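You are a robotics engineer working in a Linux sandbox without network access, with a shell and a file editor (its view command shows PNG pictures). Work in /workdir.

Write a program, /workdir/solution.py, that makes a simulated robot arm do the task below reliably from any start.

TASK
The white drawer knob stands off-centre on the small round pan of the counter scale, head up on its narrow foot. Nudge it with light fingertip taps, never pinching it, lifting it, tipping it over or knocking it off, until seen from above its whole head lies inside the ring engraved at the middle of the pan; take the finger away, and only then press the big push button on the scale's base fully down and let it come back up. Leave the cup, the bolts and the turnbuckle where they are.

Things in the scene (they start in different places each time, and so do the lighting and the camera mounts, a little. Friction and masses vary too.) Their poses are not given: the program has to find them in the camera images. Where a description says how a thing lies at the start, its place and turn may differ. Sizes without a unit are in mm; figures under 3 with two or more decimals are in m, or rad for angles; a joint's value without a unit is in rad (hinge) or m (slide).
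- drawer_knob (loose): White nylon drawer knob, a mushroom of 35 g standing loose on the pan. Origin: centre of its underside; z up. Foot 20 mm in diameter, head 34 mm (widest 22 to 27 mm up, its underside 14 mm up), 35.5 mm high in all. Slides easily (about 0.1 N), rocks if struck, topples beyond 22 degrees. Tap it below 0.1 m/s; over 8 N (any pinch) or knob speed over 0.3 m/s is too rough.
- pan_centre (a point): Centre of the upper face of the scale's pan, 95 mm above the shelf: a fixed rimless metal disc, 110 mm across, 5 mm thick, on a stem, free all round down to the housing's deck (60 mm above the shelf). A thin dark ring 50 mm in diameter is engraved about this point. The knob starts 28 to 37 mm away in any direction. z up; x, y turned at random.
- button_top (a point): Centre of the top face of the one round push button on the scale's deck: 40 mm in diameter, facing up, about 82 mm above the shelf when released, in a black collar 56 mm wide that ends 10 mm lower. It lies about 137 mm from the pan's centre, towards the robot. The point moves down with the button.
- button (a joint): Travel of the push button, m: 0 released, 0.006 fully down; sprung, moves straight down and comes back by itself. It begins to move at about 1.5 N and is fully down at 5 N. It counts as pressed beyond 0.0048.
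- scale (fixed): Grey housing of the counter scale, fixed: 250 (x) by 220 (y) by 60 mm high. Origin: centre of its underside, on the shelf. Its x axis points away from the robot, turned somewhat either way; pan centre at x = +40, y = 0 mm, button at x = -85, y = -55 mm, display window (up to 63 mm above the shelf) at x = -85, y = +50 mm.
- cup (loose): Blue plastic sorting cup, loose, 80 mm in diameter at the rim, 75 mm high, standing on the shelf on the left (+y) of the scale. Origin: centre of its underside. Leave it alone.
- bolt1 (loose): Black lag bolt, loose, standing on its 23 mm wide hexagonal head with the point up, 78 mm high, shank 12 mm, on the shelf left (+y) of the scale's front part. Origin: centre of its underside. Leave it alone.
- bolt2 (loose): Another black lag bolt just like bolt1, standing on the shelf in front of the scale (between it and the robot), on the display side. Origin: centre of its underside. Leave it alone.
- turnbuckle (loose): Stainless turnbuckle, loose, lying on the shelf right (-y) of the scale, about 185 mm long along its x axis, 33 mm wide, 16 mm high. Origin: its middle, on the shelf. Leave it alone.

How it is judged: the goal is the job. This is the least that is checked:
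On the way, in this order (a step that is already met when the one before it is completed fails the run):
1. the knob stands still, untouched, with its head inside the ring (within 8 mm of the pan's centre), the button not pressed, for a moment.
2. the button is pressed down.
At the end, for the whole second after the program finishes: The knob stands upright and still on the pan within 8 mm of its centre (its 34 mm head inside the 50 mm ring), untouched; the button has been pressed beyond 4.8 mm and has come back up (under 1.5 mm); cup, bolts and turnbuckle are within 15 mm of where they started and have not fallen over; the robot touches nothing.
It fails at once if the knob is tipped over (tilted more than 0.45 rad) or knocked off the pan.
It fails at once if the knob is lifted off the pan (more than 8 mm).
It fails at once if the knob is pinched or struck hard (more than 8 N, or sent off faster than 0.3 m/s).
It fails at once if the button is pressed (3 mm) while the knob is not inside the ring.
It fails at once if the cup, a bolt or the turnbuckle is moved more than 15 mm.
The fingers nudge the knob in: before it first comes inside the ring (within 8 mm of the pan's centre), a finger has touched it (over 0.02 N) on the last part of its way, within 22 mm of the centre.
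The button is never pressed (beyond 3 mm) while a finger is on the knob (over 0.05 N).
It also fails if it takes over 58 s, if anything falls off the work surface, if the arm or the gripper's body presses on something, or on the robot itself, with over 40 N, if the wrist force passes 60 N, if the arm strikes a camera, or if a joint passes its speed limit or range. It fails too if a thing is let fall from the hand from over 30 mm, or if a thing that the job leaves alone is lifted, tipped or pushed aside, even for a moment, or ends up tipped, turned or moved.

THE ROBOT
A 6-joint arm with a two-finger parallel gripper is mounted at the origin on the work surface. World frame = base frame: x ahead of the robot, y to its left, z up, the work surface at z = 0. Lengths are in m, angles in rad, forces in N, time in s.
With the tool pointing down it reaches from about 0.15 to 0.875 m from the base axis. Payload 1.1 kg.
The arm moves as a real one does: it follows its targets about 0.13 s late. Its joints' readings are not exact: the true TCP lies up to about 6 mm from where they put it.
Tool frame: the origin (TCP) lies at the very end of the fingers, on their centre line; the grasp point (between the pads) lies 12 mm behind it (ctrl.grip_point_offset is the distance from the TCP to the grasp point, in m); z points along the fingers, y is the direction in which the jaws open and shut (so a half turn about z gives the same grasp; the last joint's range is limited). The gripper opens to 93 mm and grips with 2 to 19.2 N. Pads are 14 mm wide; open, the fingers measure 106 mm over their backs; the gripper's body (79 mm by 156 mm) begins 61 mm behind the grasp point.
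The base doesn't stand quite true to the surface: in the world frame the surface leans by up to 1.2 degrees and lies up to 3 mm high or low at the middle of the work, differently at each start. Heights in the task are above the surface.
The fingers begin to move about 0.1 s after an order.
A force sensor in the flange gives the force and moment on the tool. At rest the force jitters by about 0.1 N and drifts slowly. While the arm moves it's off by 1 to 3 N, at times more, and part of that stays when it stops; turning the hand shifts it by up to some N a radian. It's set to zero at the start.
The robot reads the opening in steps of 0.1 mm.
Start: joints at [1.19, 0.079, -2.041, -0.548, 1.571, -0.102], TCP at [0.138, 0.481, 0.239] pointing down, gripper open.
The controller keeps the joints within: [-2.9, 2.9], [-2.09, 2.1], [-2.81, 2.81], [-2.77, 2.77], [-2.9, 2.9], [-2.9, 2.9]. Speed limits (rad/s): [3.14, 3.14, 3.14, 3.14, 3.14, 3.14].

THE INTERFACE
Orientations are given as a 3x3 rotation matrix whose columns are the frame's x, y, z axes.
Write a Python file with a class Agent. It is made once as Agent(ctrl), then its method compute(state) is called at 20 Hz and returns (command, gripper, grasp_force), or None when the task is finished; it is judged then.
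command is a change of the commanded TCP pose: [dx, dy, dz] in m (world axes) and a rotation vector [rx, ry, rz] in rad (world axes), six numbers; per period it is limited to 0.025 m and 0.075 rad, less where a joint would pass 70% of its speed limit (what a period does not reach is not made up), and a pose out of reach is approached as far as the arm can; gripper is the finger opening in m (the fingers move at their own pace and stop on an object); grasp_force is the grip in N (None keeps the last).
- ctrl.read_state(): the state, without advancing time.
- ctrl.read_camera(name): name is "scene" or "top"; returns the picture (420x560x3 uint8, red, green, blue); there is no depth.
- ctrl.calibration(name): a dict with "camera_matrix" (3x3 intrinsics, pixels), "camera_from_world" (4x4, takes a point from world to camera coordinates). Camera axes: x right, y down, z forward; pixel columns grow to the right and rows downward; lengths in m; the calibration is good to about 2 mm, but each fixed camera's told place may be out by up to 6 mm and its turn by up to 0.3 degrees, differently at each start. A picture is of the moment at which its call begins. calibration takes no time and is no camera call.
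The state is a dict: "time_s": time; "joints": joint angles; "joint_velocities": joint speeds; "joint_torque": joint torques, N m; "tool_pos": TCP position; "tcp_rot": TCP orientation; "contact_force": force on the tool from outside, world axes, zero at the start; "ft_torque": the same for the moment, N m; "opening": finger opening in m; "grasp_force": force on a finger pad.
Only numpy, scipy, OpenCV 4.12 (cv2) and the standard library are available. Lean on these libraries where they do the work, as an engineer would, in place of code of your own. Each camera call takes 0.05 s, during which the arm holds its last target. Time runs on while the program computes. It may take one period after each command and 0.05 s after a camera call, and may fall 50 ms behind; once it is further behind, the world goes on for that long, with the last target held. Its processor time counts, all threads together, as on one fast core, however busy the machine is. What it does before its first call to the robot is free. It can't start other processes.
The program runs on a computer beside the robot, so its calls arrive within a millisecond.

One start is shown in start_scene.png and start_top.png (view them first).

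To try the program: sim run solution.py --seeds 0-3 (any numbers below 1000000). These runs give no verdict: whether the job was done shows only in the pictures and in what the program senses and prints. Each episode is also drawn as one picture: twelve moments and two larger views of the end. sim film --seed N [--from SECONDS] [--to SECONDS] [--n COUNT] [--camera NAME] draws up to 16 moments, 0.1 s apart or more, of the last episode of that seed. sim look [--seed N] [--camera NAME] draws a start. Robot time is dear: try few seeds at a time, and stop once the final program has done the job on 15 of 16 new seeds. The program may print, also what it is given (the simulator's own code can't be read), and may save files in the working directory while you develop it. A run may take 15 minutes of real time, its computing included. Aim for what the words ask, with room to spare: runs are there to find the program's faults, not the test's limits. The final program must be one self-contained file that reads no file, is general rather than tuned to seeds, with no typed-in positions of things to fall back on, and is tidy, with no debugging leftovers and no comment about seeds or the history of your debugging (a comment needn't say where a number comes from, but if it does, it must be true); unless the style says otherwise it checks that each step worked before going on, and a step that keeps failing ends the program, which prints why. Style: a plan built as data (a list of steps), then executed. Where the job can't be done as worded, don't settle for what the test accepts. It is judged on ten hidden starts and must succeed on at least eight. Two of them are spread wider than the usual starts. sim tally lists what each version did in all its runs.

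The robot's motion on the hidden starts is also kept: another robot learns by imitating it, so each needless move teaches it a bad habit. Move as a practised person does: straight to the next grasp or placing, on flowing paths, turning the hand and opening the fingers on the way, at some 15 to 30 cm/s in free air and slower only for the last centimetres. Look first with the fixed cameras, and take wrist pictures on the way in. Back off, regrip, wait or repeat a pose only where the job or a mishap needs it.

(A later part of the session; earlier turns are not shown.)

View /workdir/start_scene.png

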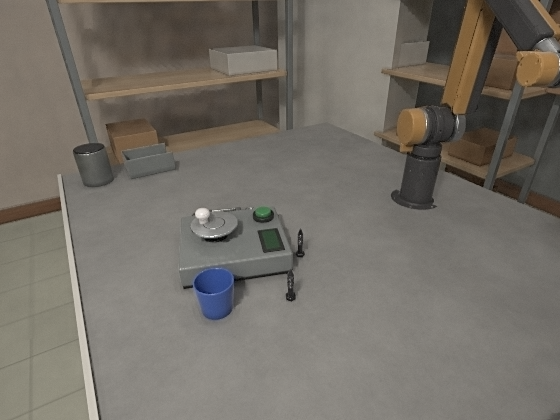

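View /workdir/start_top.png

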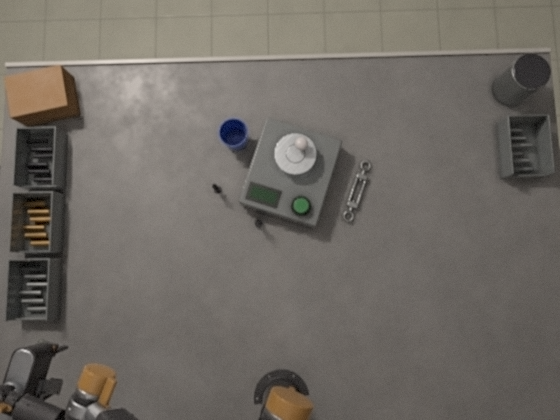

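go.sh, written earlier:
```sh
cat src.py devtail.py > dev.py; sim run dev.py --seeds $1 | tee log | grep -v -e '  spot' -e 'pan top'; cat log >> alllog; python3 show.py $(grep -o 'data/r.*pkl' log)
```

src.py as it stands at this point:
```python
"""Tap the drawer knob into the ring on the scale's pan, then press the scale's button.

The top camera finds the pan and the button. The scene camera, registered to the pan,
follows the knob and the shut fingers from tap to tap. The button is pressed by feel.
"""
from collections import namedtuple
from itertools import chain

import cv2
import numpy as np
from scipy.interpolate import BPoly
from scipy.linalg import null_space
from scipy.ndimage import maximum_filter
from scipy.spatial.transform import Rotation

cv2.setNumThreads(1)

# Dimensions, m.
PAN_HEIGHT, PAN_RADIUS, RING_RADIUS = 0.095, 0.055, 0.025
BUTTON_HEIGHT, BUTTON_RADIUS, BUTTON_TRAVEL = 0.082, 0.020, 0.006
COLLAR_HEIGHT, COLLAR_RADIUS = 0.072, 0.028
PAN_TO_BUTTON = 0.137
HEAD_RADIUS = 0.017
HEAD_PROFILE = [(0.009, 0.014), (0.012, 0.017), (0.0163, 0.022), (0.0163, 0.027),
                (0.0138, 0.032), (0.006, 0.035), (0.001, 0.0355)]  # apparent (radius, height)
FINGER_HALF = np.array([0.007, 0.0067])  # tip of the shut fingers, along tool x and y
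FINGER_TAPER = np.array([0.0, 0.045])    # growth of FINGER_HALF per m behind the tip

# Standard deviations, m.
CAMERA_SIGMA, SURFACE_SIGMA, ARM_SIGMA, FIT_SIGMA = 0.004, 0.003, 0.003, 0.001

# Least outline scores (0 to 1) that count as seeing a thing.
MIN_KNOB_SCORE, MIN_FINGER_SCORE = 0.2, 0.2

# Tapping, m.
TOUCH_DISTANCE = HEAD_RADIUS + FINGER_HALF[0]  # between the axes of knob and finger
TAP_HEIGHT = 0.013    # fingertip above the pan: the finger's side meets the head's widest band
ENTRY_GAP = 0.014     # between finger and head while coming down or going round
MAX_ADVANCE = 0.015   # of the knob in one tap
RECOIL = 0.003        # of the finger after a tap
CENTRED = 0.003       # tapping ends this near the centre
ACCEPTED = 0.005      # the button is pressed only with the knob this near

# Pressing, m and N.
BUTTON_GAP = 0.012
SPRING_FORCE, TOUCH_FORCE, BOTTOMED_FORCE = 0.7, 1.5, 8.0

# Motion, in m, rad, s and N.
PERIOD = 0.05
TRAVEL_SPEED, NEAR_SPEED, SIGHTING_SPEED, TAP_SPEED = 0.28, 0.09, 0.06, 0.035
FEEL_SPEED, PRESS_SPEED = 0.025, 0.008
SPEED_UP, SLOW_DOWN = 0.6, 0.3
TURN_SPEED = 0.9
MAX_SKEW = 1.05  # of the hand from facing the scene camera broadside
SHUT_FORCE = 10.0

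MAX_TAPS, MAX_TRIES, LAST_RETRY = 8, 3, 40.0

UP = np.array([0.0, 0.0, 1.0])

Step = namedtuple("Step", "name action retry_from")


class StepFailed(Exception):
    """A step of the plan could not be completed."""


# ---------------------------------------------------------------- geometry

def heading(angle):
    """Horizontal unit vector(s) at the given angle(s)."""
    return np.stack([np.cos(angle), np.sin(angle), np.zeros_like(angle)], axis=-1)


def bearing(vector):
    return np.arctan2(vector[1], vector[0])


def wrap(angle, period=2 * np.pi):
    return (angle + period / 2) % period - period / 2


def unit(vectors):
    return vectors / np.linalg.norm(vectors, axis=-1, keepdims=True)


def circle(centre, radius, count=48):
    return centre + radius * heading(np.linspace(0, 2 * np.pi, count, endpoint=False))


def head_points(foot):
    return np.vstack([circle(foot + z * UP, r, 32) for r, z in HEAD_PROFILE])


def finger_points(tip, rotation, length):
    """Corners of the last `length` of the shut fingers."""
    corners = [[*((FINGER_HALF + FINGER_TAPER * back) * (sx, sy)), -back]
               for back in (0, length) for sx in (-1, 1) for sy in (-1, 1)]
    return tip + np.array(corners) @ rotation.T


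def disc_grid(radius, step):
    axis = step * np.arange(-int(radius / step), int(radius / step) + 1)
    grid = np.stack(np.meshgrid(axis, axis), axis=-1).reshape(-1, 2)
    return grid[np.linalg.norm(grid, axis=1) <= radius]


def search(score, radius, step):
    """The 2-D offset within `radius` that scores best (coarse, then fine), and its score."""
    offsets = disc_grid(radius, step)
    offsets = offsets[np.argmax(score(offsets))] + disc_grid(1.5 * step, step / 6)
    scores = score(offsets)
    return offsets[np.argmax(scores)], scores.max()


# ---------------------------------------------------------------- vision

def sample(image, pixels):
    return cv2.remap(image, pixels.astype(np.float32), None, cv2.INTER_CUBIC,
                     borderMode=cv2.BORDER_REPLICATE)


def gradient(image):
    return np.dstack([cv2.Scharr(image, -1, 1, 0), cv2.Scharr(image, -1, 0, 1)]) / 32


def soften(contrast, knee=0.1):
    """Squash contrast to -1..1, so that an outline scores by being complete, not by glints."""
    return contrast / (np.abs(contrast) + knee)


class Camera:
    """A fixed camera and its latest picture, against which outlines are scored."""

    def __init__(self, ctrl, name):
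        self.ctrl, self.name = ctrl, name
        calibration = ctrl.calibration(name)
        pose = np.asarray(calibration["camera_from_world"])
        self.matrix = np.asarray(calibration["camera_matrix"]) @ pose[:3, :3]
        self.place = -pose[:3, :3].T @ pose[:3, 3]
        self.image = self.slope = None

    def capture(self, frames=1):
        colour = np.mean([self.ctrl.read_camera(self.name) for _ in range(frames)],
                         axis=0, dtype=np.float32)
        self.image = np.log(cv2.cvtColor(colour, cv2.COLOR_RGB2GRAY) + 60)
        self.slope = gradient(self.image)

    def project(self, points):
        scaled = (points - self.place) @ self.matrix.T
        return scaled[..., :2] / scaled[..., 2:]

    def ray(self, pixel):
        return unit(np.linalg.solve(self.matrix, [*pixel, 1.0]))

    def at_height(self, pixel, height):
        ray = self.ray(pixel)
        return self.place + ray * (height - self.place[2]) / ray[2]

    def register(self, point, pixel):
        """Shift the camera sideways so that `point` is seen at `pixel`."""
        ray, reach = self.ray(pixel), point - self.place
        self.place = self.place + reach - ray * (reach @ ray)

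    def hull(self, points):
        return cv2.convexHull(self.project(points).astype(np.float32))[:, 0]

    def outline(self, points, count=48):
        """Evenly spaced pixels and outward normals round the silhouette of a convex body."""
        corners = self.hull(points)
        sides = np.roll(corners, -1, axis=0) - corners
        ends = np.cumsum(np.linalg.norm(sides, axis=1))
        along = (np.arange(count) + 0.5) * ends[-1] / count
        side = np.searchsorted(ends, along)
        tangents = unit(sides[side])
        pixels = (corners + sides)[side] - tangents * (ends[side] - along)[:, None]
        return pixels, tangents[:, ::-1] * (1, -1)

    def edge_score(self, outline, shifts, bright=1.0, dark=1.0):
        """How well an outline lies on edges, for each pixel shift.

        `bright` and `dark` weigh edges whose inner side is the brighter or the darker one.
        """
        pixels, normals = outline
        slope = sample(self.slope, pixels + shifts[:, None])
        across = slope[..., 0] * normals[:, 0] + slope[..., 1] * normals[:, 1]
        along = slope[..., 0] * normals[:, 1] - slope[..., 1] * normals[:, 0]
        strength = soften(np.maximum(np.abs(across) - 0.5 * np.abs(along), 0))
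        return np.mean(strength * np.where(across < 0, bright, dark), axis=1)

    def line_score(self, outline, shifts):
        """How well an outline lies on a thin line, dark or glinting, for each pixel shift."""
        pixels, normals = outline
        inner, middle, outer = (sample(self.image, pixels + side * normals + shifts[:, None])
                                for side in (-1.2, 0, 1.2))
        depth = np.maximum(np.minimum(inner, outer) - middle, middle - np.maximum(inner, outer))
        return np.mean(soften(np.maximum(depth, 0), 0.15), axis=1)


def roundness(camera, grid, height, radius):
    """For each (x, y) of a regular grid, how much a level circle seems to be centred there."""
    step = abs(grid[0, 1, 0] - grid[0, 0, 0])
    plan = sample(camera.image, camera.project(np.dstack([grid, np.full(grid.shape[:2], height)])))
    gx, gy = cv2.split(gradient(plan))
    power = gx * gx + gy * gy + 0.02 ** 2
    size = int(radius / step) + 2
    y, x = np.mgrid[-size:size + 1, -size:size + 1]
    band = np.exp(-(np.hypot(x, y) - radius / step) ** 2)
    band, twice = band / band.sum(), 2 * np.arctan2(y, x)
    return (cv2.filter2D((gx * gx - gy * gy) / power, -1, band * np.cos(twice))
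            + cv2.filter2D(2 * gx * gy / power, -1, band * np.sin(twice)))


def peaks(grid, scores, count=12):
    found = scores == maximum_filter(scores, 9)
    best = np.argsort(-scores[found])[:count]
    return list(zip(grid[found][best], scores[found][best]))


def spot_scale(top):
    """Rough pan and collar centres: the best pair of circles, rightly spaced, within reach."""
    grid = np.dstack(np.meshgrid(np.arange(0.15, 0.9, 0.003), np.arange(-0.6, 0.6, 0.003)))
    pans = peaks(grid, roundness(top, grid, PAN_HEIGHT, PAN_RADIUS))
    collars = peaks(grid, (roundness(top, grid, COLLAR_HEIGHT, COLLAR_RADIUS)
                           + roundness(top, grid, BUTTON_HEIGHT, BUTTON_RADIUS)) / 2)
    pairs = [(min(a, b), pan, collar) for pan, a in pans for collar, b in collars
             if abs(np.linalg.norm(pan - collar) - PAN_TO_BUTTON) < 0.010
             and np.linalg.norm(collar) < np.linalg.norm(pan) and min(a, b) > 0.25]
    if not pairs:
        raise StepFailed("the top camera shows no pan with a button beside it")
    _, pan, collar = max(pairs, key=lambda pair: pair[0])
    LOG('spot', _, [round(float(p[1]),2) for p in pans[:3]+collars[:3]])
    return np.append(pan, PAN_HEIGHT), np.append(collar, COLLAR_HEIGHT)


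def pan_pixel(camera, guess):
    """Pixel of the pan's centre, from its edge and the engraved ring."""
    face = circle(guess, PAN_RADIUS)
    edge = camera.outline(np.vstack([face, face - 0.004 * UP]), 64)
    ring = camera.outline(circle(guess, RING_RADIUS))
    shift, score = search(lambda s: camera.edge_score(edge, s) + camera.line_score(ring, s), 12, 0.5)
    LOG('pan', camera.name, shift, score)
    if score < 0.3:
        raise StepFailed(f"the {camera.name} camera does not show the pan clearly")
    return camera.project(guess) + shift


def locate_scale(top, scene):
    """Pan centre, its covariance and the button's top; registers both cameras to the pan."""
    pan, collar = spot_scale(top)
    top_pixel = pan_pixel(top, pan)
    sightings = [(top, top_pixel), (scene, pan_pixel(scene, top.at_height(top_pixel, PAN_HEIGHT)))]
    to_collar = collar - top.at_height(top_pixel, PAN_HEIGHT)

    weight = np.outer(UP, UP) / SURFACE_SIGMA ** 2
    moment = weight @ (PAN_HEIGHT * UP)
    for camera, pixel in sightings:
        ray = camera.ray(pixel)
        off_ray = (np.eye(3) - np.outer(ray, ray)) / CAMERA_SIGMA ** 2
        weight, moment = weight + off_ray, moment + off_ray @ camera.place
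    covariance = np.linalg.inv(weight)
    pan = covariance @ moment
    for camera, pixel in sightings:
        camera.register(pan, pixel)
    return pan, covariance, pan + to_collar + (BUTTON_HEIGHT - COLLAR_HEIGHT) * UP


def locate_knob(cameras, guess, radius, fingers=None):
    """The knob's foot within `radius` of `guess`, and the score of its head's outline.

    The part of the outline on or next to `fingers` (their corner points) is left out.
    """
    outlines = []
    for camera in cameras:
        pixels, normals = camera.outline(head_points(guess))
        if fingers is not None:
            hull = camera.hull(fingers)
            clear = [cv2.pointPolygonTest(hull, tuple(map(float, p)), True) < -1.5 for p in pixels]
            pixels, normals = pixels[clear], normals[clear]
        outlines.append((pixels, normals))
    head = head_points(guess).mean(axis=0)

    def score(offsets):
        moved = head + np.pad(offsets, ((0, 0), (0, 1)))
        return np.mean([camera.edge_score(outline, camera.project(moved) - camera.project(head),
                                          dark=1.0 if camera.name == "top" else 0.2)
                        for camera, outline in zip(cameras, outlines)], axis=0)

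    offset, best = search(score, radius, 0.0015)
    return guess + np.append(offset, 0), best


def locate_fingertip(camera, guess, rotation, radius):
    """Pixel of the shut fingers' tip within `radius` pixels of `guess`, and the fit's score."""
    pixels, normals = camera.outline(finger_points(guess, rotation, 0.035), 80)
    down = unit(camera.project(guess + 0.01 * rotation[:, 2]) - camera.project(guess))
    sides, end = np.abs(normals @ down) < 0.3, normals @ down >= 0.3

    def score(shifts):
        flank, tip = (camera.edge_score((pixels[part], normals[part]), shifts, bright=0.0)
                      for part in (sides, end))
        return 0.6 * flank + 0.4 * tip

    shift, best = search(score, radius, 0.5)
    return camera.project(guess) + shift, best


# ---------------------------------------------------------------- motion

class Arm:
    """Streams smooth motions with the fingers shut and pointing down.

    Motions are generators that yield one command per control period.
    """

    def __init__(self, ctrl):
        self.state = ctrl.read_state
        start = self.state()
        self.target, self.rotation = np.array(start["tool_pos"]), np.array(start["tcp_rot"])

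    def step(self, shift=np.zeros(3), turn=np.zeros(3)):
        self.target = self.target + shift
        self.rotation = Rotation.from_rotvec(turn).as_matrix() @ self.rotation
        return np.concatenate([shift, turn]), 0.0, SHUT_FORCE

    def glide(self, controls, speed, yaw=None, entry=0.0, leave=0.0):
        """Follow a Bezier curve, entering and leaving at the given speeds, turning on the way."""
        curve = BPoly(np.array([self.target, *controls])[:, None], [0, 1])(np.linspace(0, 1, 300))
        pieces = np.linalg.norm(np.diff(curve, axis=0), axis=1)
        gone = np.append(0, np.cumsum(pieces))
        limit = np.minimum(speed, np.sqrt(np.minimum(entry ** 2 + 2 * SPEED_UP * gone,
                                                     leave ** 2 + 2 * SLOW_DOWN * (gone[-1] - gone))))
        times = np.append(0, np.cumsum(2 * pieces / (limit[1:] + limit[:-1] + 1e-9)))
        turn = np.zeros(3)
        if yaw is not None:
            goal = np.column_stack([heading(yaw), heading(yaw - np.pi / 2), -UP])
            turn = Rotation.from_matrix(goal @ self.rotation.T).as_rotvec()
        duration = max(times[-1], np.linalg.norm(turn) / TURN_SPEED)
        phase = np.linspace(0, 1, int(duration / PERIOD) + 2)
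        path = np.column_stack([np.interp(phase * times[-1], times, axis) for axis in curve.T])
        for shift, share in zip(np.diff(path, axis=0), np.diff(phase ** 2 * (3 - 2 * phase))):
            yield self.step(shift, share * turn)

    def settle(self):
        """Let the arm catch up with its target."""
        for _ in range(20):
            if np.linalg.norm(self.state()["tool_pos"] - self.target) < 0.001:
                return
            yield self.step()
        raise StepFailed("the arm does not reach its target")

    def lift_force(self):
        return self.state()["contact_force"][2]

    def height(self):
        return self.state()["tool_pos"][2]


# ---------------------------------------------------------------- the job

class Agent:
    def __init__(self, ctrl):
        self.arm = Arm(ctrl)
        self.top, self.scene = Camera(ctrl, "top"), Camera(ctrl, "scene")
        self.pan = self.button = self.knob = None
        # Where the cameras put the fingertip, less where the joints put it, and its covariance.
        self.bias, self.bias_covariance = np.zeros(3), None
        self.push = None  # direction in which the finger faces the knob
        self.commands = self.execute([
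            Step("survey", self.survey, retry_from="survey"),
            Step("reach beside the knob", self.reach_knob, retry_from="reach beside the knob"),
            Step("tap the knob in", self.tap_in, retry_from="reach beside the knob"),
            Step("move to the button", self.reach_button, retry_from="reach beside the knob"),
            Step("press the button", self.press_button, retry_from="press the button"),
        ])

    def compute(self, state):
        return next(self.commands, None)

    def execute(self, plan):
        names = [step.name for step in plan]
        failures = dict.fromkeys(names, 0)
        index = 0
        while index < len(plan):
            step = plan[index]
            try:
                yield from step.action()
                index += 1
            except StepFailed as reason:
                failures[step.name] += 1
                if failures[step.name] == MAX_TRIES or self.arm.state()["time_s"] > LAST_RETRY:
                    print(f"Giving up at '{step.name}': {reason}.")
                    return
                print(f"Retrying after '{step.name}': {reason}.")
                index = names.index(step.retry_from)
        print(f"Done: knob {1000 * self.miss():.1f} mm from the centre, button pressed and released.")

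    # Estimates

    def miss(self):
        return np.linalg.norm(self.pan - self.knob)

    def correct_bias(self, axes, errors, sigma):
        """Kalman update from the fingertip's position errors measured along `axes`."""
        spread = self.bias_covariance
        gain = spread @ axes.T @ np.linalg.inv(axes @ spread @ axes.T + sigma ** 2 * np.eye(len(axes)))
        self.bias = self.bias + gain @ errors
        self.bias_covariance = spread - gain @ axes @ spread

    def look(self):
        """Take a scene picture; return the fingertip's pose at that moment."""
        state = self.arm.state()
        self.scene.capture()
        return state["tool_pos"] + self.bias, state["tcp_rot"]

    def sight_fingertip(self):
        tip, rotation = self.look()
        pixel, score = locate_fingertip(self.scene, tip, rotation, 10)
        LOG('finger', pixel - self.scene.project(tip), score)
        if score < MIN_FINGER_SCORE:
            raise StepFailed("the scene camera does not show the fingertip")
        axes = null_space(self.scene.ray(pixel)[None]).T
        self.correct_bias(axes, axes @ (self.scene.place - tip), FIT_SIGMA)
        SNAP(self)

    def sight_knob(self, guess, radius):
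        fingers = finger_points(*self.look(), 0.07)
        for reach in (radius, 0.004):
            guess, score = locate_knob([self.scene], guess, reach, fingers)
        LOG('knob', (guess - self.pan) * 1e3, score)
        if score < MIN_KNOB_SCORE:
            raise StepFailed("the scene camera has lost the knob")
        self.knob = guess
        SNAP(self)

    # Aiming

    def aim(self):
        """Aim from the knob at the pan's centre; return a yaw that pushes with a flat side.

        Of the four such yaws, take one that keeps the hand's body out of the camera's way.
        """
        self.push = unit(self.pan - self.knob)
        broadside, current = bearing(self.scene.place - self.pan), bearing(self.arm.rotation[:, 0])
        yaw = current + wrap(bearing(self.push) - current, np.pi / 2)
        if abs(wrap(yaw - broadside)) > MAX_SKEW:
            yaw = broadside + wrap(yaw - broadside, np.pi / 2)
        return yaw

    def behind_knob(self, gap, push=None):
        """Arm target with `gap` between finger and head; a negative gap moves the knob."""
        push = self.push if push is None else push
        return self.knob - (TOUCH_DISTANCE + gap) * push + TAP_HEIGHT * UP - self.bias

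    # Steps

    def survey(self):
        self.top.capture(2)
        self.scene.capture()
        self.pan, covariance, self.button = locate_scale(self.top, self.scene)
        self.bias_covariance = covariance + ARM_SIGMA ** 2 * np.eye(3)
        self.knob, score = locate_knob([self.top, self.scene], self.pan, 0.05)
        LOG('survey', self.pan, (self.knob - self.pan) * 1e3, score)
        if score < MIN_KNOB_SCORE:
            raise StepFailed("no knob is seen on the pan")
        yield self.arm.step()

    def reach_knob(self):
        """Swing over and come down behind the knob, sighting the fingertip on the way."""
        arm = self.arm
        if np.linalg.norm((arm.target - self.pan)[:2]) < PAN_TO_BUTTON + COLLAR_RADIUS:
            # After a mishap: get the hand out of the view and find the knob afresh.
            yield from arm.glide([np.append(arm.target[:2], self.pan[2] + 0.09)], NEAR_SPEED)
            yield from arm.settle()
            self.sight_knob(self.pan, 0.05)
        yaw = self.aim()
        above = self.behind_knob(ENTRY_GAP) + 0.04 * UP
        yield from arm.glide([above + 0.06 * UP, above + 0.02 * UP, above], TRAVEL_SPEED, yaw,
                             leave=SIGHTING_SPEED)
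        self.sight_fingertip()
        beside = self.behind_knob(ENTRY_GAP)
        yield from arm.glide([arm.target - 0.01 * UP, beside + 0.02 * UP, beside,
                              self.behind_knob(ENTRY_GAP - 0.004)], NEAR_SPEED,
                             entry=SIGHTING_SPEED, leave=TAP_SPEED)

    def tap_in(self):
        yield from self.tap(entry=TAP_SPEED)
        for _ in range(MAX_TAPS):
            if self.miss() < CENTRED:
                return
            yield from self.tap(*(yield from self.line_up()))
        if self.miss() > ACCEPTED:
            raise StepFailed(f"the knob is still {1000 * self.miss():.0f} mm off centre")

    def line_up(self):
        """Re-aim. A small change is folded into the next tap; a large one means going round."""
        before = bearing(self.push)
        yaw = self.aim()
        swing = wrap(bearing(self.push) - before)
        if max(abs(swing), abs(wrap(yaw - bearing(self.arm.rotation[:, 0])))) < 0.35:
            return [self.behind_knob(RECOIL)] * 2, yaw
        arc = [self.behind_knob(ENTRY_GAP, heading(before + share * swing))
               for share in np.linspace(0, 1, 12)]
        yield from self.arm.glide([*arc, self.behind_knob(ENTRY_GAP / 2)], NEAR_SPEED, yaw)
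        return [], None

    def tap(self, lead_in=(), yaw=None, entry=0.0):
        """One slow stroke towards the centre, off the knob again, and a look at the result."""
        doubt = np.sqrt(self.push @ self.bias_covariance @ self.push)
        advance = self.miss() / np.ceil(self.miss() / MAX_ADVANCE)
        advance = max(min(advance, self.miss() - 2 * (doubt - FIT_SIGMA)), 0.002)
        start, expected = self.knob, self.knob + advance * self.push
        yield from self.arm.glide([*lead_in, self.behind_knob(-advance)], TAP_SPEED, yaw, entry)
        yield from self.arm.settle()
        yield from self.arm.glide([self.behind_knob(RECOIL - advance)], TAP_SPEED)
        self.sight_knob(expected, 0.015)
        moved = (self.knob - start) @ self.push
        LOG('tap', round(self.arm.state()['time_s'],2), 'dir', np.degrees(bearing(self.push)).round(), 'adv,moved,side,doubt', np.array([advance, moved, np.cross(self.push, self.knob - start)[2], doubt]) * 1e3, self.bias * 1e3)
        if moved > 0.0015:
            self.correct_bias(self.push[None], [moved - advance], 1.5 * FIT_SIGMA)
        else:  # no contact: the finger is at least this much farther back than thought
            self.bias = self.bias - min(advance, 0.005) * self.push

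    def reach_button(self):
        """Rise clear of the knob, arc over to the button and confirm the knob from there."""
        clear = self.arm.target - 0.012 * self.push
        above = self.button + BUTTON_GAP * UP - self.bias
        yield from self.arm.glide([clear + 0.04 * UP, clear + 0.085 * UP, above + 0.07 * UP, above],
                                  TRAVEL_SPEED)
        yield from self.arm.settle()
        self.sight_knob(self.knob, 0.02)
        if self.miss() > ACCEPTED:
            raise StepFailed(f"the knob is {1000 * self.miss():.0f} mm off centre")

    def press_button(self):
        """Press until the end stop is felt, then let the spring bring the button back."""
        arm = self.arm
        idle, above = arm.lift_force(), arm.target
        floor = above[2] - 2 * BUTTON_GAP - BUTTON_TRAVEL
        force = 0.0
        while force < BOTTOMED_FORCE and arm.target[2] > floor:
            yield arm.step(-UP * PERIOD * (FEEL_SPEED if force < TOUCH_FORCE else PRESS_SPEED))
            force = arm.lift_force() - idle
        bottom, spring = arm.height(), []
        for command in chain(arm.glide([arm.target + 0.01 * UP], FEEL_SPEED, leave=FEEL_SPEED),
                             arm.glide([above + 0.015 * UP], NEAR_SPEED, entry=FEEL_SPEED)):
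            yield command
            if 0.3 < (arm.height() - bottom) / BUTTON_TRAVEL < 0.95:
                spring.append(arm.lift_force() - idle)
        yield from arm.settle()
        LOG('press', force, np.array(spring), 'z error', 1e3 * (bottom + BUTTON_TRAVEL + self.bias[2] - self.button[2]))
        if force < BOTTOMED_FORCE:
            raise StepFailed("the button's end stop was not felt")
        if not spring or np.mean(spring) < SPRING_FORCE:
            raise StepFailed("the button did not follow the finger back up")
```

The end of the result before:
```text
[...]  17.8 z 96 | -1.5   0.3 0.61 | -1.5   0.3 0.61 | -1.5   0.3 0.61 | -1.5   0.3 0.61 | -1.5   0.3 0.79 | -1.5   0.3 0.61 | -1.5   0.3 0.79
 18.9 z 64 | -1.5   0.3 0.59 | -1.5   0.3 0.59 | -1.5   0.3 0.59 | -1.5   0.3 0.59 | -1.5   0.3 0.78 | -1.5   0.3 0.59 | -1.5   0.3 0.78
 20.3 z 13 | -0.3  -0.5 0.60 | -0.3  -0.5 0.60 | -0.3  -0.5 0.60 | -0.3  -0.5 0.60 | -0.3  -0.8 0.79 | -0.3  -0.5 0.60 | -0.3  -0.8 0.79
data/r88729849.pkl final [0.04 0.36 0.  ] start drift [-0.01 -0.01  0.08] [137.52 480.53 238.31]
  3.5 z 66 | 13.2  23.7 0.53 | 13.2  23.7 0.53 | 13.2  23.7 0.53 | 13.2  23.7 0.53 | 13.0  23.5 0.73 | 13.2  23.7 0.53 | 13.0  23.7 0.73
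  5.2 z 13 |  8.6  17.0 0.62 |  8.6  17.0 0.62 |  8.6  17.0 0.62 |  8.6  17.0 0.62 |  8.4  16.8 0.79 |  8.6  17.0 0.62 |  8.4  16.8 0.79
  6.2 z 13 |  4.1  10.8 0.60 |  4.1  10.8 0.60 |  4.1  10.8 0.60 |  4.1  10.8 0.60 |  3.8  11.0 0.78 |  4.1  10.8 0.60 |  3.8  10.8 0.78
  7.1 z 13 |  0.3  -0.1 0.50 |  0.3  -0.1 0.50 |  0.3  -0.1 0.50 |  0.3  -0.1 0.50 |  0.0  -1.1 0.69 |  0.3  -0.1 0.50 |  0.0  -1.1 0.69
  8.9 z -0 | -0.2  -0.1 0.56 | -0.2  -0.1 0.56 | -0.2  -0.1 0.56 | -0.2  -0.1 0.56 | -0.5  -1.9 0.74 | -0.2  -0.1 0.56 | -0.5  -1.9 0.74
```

```bash
cd /workdir; python3 - <<'E'
s=open('src.py').read()
def rep(a,b):
    global s
    assert s.count(a)==1,(s.count(a),a); s=s.replace(a,b)
def span(a,b,new):
    global s
    i=s.index(a);j=s.index(b,i);s=s[:i]+new+s[j:]
rep("self.image = self.slope = None","self.image = self.slope = self.backdrop = None")
rep("    def project(self, points):",'''    def keep_backdrop(self, movable):
        """Remember the edges of the latest picture, except those of the `movable` body."""
        mask = np.zeros(self.image.shape, np.uint8)
        cv2.fillConvexPoly(mask, self.hull(movable).round().astype(np.int32), 1)
        self.backdrop = self.slope * (cv2.dilate(mask, np.ones((5, 5))) == 0)[..., None]

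    def project(self, points):''')
span("    def edge_score","    def line_score",'''    def edge_score(self, outline, shifts, bright=1.0, dark=1.0, backdrop=None):
        """How well an outline lies on edges, for each pixel shift.

        `bright` and `dark` weigh edges whose inner side is the brighter or the darker one.
        Edges that are also in `backdrop` do not count.
        """
        pixels, normals = outline
        places = pixels + shifts[:, None]
        slope = sample(self.slope, places)
        across = np.sum(slope * normals, axis=-1)
        along = slope[..., 0] * normals[:, 1] - slope[..., 1] * normals[:, 0]
        contrast = np.abs(across)
        if backdrop is not None:
            known = np.sum(sample(backdrop, places) * normals, axis=-1)
            contrast = np.minimum(contrast, np.abs(across - known))
        strength = soften(np.maximum(contrast - 0.5 * np.abs(along), 0))
        return np.mean(strength * np.where(across < 0, bright, dark), axis=1)

''')
span("def locate_knob","def locate_fingertip",'''def locate_knob(cameras, guess, radius, fingers=None, pull=0.0):
    """The knob's foot within `radius` of `guess`, and the score of its head's outline.

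    The part of the outline hidden by `fingers` (their corner points) is left out.
    `pull` is the score that a place at the full radius loses against the guess.
    """
    outlines = []
    for camera in cameras:
        pixels, normals = camera.outline(head_points(guess))
        if fingers is not None:
            hull = camera.hull(fingers)
            clear = [cv2.pointPolygonTest(hull, tuple(map(float, p)), True) < -1.5 for p in pixels]
            if sum(clear) < 6:
                return guess, 0.0
            pixels, normals = pixels[clear], normals[clear]
        outlines.append((pixels, normals))
    head = head_points(guess).mean(axis=0)

    def penalty(offsets):
        return pull * np.sum(offsets ** 2, axis=-1) / radius ** 2

    def score(offsets):
        moved = head + np.pad(offsets, ((0, 0), (0, 1)))
        # From above, the pan can mirror a lamp and outshine the knob.
        fits = [camera.edge_score(outline, camera.project(moved) - camera.project(head),
                                  dark=1.0 if camera.name == "top" else 0.2, backdrop=camera.backdrop)
                for camera, outline in zip(cameras, outlines)]
        return np.mean(fits, axis=0) - penalty(offsets)

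    offset, best = search(score, radius, 0.0015)
    return guess + np.append(offset, 0), best + penalty(offset)


''')
span("    def settle","    def lift_force",'''    def settle(self):
        """Let the arm catch up with its target."""
        place = self.state()["tool_pos"]
        for _ in range(20):
            yield self.step()
            before, place = place, self.state()["tool_pos"]
            if np.linalg.norm(place - before) < 0.0008 and np.linalg.norm(place - self.target) < 0.003:
                return
        raise StepFailed("the arm does not reach its target")

''')
span("        self.commands = self.execute([","    # Estimates",'''        self.commands = self.execute([
            Step("survey", self.survey, retry_from="survey"),
            Step("reach the knob", self.reach_knob, retry_from="reach the knob"),
            Step("tap the knob in", self.tap_in, retry_from="reach the knob"),
            Step("reach the button", self.reach_button, retry_from="reach the knob"),
            Step("press the button", self.press_button, retry_from="press the button"),
        ])

    def compute(self, state):
        return next(self.commands, None)

    def execute(self, plan):
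        """Run the steps in order. Each checks its own result and raises StepFailed if it is bad."""
        names = [step.name for step in plan]
        failures = dict.fromkeys(names, 0)
        index = 0
        while index < len(plan):
            step = plan[index]
            try:
                yield from step.action()
                index += 1
            except StepFailed as reason:
                failures[step.name] += 1
                if failures[step.name] == MAX_TRIES or self.arm.state()["time_s"] > LAST_RETRY:
                    print(f"Giving up at '{step.name}': {reason}.")
                    return
                print(f"Retrying after '{step.name}': {reason}.")
                index = names.index(step.retry_from)
        print(f"Done: knob {1000 * self.miss():.1f} mm from the centre, button pressed and released.")

''')
span("    def sight_knob","        LOG('knob'",'''    def sight_knob(self, guess, radius=0.015, pull=0.2):
        tip, rotation = self.look()
        in_front = (tip - guess) @ heading(bearing(self.scene.place - guess)) > -0.005
        fingers = finger_points(tip, rotation, 0.07) if in_front else None
        guess, _ = locate_knob([self.scene], guess, radius, fingers, pull)
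        guess, score = locate_knob([self.scene], guess, 0.002, fingers)
''')
rep('''on the pan")
''','''on the pan")
        self.scene.keep_backdrop(np.vstack([head_points(self.knob), circle(self.knob, FOOT_RADIUS)]))
''')
rep("HEAD_RADIUS = 0.017","HEAD_RADIUS, FOOT_RADIUS = 0.017, 0.010")
rep("if np.linalg.norm((arm.target - self.pan)[:2]) < PAN_TO_BUTTON + COLLAR_RADIUS:","if self.push is not None:")
rep("            self.sight_knob(self.pan, 0.05)\n","""            self.sight_knob(self.pan, radius=0.05, pull=0.0)
        if self.miss() < CENTRED:
            return
""")
span("    def tap_in","    def press_button",'''    def tap_in(self):
        for count in range(MAX_TAPS):
            if self.miss() < CENTRED:
                return
            if count == 0:
                yield from self.tap(entry=TAP_SPEED)
                continue
            # A small change of aim is folded into the stroke; a large one means going round.
            before = bearing(self.push)
            yaw = self.aim()
            swing = wrap(bearing(self.push) - before)
            if max(abs(swing), abs(wrap(yaw - bearing(self.arm.rotation[:, 0])))) < MAX_SWERVE:
                yield from self.tap([self.behind_knob(RECOIL)] * 2, yaw)
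            else:
                arc = [self.behind_knob(ROUNDING_GAP, heading(before + share * swing))
                       for share in np.linspace(0, 1, 12)]
                yield from self.arm.glide([*arc, self.behind_knob(2 * RECOIL)], NEAR_SPEED, yaw)
                yield from self.tap()
        self.check_knob()

    def tap(self, lead_in=(), yaw=None, entry=0.0):
        """One slow stroke towards the centre, off the knob again, and a look at the result."""
        # Stop short of the centre for as long as the finger's own place is in doubt.
        doubt = np.sqrt(self.push @ self.bias_covariance @ self.push)
        advance = self.miss() / np.ceil(self.miss() / MAX_ADVANCE)
        advance = max(min(advance, self.miss() - 2 * (doubt - FIT_SIGMA)), CENTRED)
        start = self.knob
        yield from self.arm.glide([*lead_in, self.behind_knob(-advance)], TAP_SPEED, yaw, entry)
        yield from self.arm.settle()
        yield from self.arm.glide([self.behind_knob(RECOIL - advance)], TAP_SPEED)
        self.sight_knob(start + advance * self.push)
        moved = (self.knob - start) @ self.push
        LOG('tap', round(self.arm.state()['time_s'],2), 'dir', np.degrees(bearing(self.push)).round(), 'adv,moved,side,doubt', np.array([advance, moved, np.cross(self.push, self.knob - start)[2], doubt]) * 1e3, self.bias * 1e3)
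        # The knob's move tells where the finger got to; without contact it only sets a bound.
        self.bias_covariance = prior = self.bias_covariance + DRIFT_SIGMA ** 2 * np.eye(3)
        self.correct_bias(self.push[None], [moved - advance])
        if moved < FIT_SIGMA:
            self.bias_covariance = prior

    def check_knob(self):
        if self.miss() > ACCEPTED:
            raise StepFailed(f"the knob is {1000 * self.miss():.0f} mm off centre")

    def reach_button(self):
        """Rise clear of the knob, arc over to the button and confirm the knob from there."""
        arm = self.arm
        away = arm.target + 0.012 * heading(bearing(arm.target + self.bias - self.knob))
        rise = [np.append(away[:2], max(away[2], self.pan[2] + height - self.bias[2]))
                for height in (0.055, 0.1)]
        above = self.above_button()
        yield from arm.glide([*rise, above + 0.07 * UP, above], TRAVEL_SPEED)
        yield from arm.settle()
        self.sight_knob(self.knob)
        self.check_knob()

''')
rep("    # Steps\n",'''    def above_button(self):
        return self.button + BUTTON_GAP * UP - self.bias

    # Steps
''')
rep("arm.lift_force(), arm.target","arm.lift_force(), self.above_button()")
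rep("axes, errors, sigma):","axes, errors):")
rep("""        spread = self.bias_covariance
        gain = spread @ axes.T @ np.linalg.inv(axes @ spread @ axes.T + sigma ** 2 * np.eye(len(axes)))""","""        spread, noise = self.bias_covariance, FIT_SIGMA ** 2 * np.eye(len(axes))
        gain = spread @ axes.T @ np.linalg.inv(axes @ spread @ axes.T + noise)""")
rep("(self.scene.place - tip), FIT_SIGMA)","(self.scene.place - tip))")
rep("CAMERA_SIGMA, SURFACE_SIGMA, ARM_SIGMA, FIT_SIGMA = 0.004, 0.003, 0.003, 0.001","CAMERA_SIGMA, SURFACE_SIGMA, ARM_SIGMA = 0.004, 0.003, 0.003\nFIT_SIGMA, DRIFT_SIGMA = 0.0013, 0.001")
rep("TAP_HEIGHT = 0.013","TAP_HEIGHT = 0.014")
rep("ENTRY_GAP = 0.014     # between finger and head while coming down or going round","ENTRY_GAP = 0.014     # between finger and head while coming down\nROUNDING_GAP = 0.012  # the same while going round the knob")
rep("MAX_ADVANCE = 0.015","MAX_ADVANCE = 0.016")
rep("CENTRED = 0.003 ","CENTRED = 0.0035");rep("ACCEPTED = 0.005 ","ACCEPTED = 0.0055")
rep("SHUT_FORCE = 10.0","MAX_SWERVE = 0.5  # of the aim within one stroke\nSHUT_FORCE = 10.0")
rep("MAX_SKEW = 1.05  #","MAX_SKEW = 1.05   #")
rep("MIN_KNOB_SCORE, MIN_FINGER_SCORE = 0.2, 0.2","MIN_KNOB_SCORE, MIN_FINGER_SCORE = 0.18, 0.25")
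open('src.py','w').write(s)
E
sh go.sh 1,4,6,7
```

View /workdir/pics/z.png

```text
seed 1: ran (13.85 s, 0.05 s of it while the program computed)
  peaks (forces smoothed over 0.04 s; joint_speed as a share of its limit): {'wrist_N': 16.61, 'joint_speed': 0.25}
  printed:
    pan scene [-4.    1.67] 0.68
    survey [0.61 0.04 0.09] [9.5 9.5 0. ] 0.47
    finger [ 0.67 -0.25] 0.69
    knob [ 9.8 10.3  0. ] 0.65
    tap 4.75 dir -135.0 adv,moved,side,doubt [ 8.77 -0.78 -0.35  3.63] [-1.21  0.21  0.29]
    knob [4.2  3.88 0.  ] 0.63
    tap 5.65 dir -134.0 adv,moved,side,doubt [9.21 8.51 0.37 3.8 ] [2.48 8.58 5.13]
    knob [0.5  0.25 0.  ] 0.63
    tap 6.4 dir -137.0 adv,moved,side,doubt [5.72 5.18 0.16 1.21] [2.76 9.18 5.46]
    knob [1.   0.75 0.  ] 0.61
    press 11.23 [3.46 2.86 1.88] z error 2.81
    Done: knob 1.2 mm from the centre, button pressed and released.
    AUDIT t=10.2 [-0.5   1.75] [0.5 0.5]
    data/r15348828.pkl
seed 4: ran (13.25 s, 0.05 s of it while the program computed)
  peaks (forces smoothed over 0.04 s; joint_speed as a share of its limit): {'wrist_N': 16.13, 'joint_speed': 0.3}
  printed:
    pan scene [-1.67 -0.33] 0.78
    survey [0.64 0.02 0.1 ] [-23.75  -7.     0.  ] 0.4
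    finger [ 0.42 -2.33] 0.78
    knob [-12.87  -3.     0.  ] 0.34
    tap 4.9 dir 16.0 adv,moved,side,doubt [12.38 11.56  0.76  2.78] [-2.17 -2.04  4.02]
    knob [0.  0.5 0. ] 0.31
    tap 5.85 dir 13.0 adv,moved,side,doubt [13.22 13.33  0.49  1.14] [-2.66 -2.81  3.61]
    knob [0.   0.75 0.  ] 0.37
    press 10.12 [3.44 2.38 2.03] z error 2.8
    Done: knob 0.8 mm from the centre, button pressed and released.
    AUDIT t=9.4 [1.25 1.  ] [0.   1.25]
    data/r15348247.pkl
seed 6: ran (13.32 s, 0.07 s of it while the program computed)
  peaks (forces smoothed over 0.04 s; joint_speed as a share of its limit): {'wrist_N': 16.54, 'joint_speed': 0.23}
  printed:
    pan scene [-2.33  0.58] 0.79
    survey [ 0.63 -0.09  0.09] [-11.75 -22.     0.  ] 0.41
    finger [-1.75 -1.92] 0.77
    knob [-4.38 -8.25  0.  ] 0.38
    tap 5.42 dir 62.0 adv,moved,side,doubt [12.47 15.6  -0.03  4.24] [ 2.63 -3.43  3.91]
    knob [-1.25  1.25  0.  ] 0.32
    tap 6.28 dir 62.0 adv,moved,side,doubt [9.34 9.86 1.69 1.25] [ 3.54 -0.65  5.16]
    knob [-1.25 -1.    0.  ] 0.33
    press 11.45 [3.15 2.42 1.69] z error 4.14
    Done: knob 1.6 mm from the centre, button pressed and released.
    AUDIT t=9.8 [-0.25 -1.75] [-1.   -1.75]
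    data/r15348839.pkl
seed 7: ran (15.02 s, 0.07 s of it while the program computed)
  peaks (forces smoothed over 0.04 s; joint_speed as a share of its limit): {'wrist_N': 15.39, 'joint_speed': 0.43}
  printed:
    pan scene [ 2.42 -2.33] 0.92
    survey [0.7  0.12 0.1 ] [ 6.  -9.5  0. ] 0.45
    finger [-0.08 -0.92] 0.73
    knob [ 0.72 -3.48  0.  ] 0.61
    tap 4.97 dir 122.0 adv,moved,side,doubt [8.01 7.91 1.25 2.91] [-0.35 -1.    1.18]
    knob [0.26 0.45 0.  ] 0.59
    tap 7.08 dir 102.0 adv,moved,side,doubt [ 3.5   3.94 -0.35  1.57] [-0.35 -1.1   1.12]
    knob [ 1.01 -0.05  0.  ] 0.55
    press 11.21 [3.19 2.53 2.05 1.5 ] z error 0.08
    Done: knob 1.0 mm from the centre, button pressed and released.
    AUDIT t=11.0 [-2.24  0.95] [ 1.01 -0.05]
    data/r15349230.pkl
seed 1 drawn, picture: /workdir/pics/film_23_1.png
seed 4 drawn, picture: /workdir/pics/film_23_4.png
seed 6 drawn, picture: /workdir/pics/film_23_6.png
seed 7 drawn, picture: /workdir/pics/film_23_7.png
4 run
```

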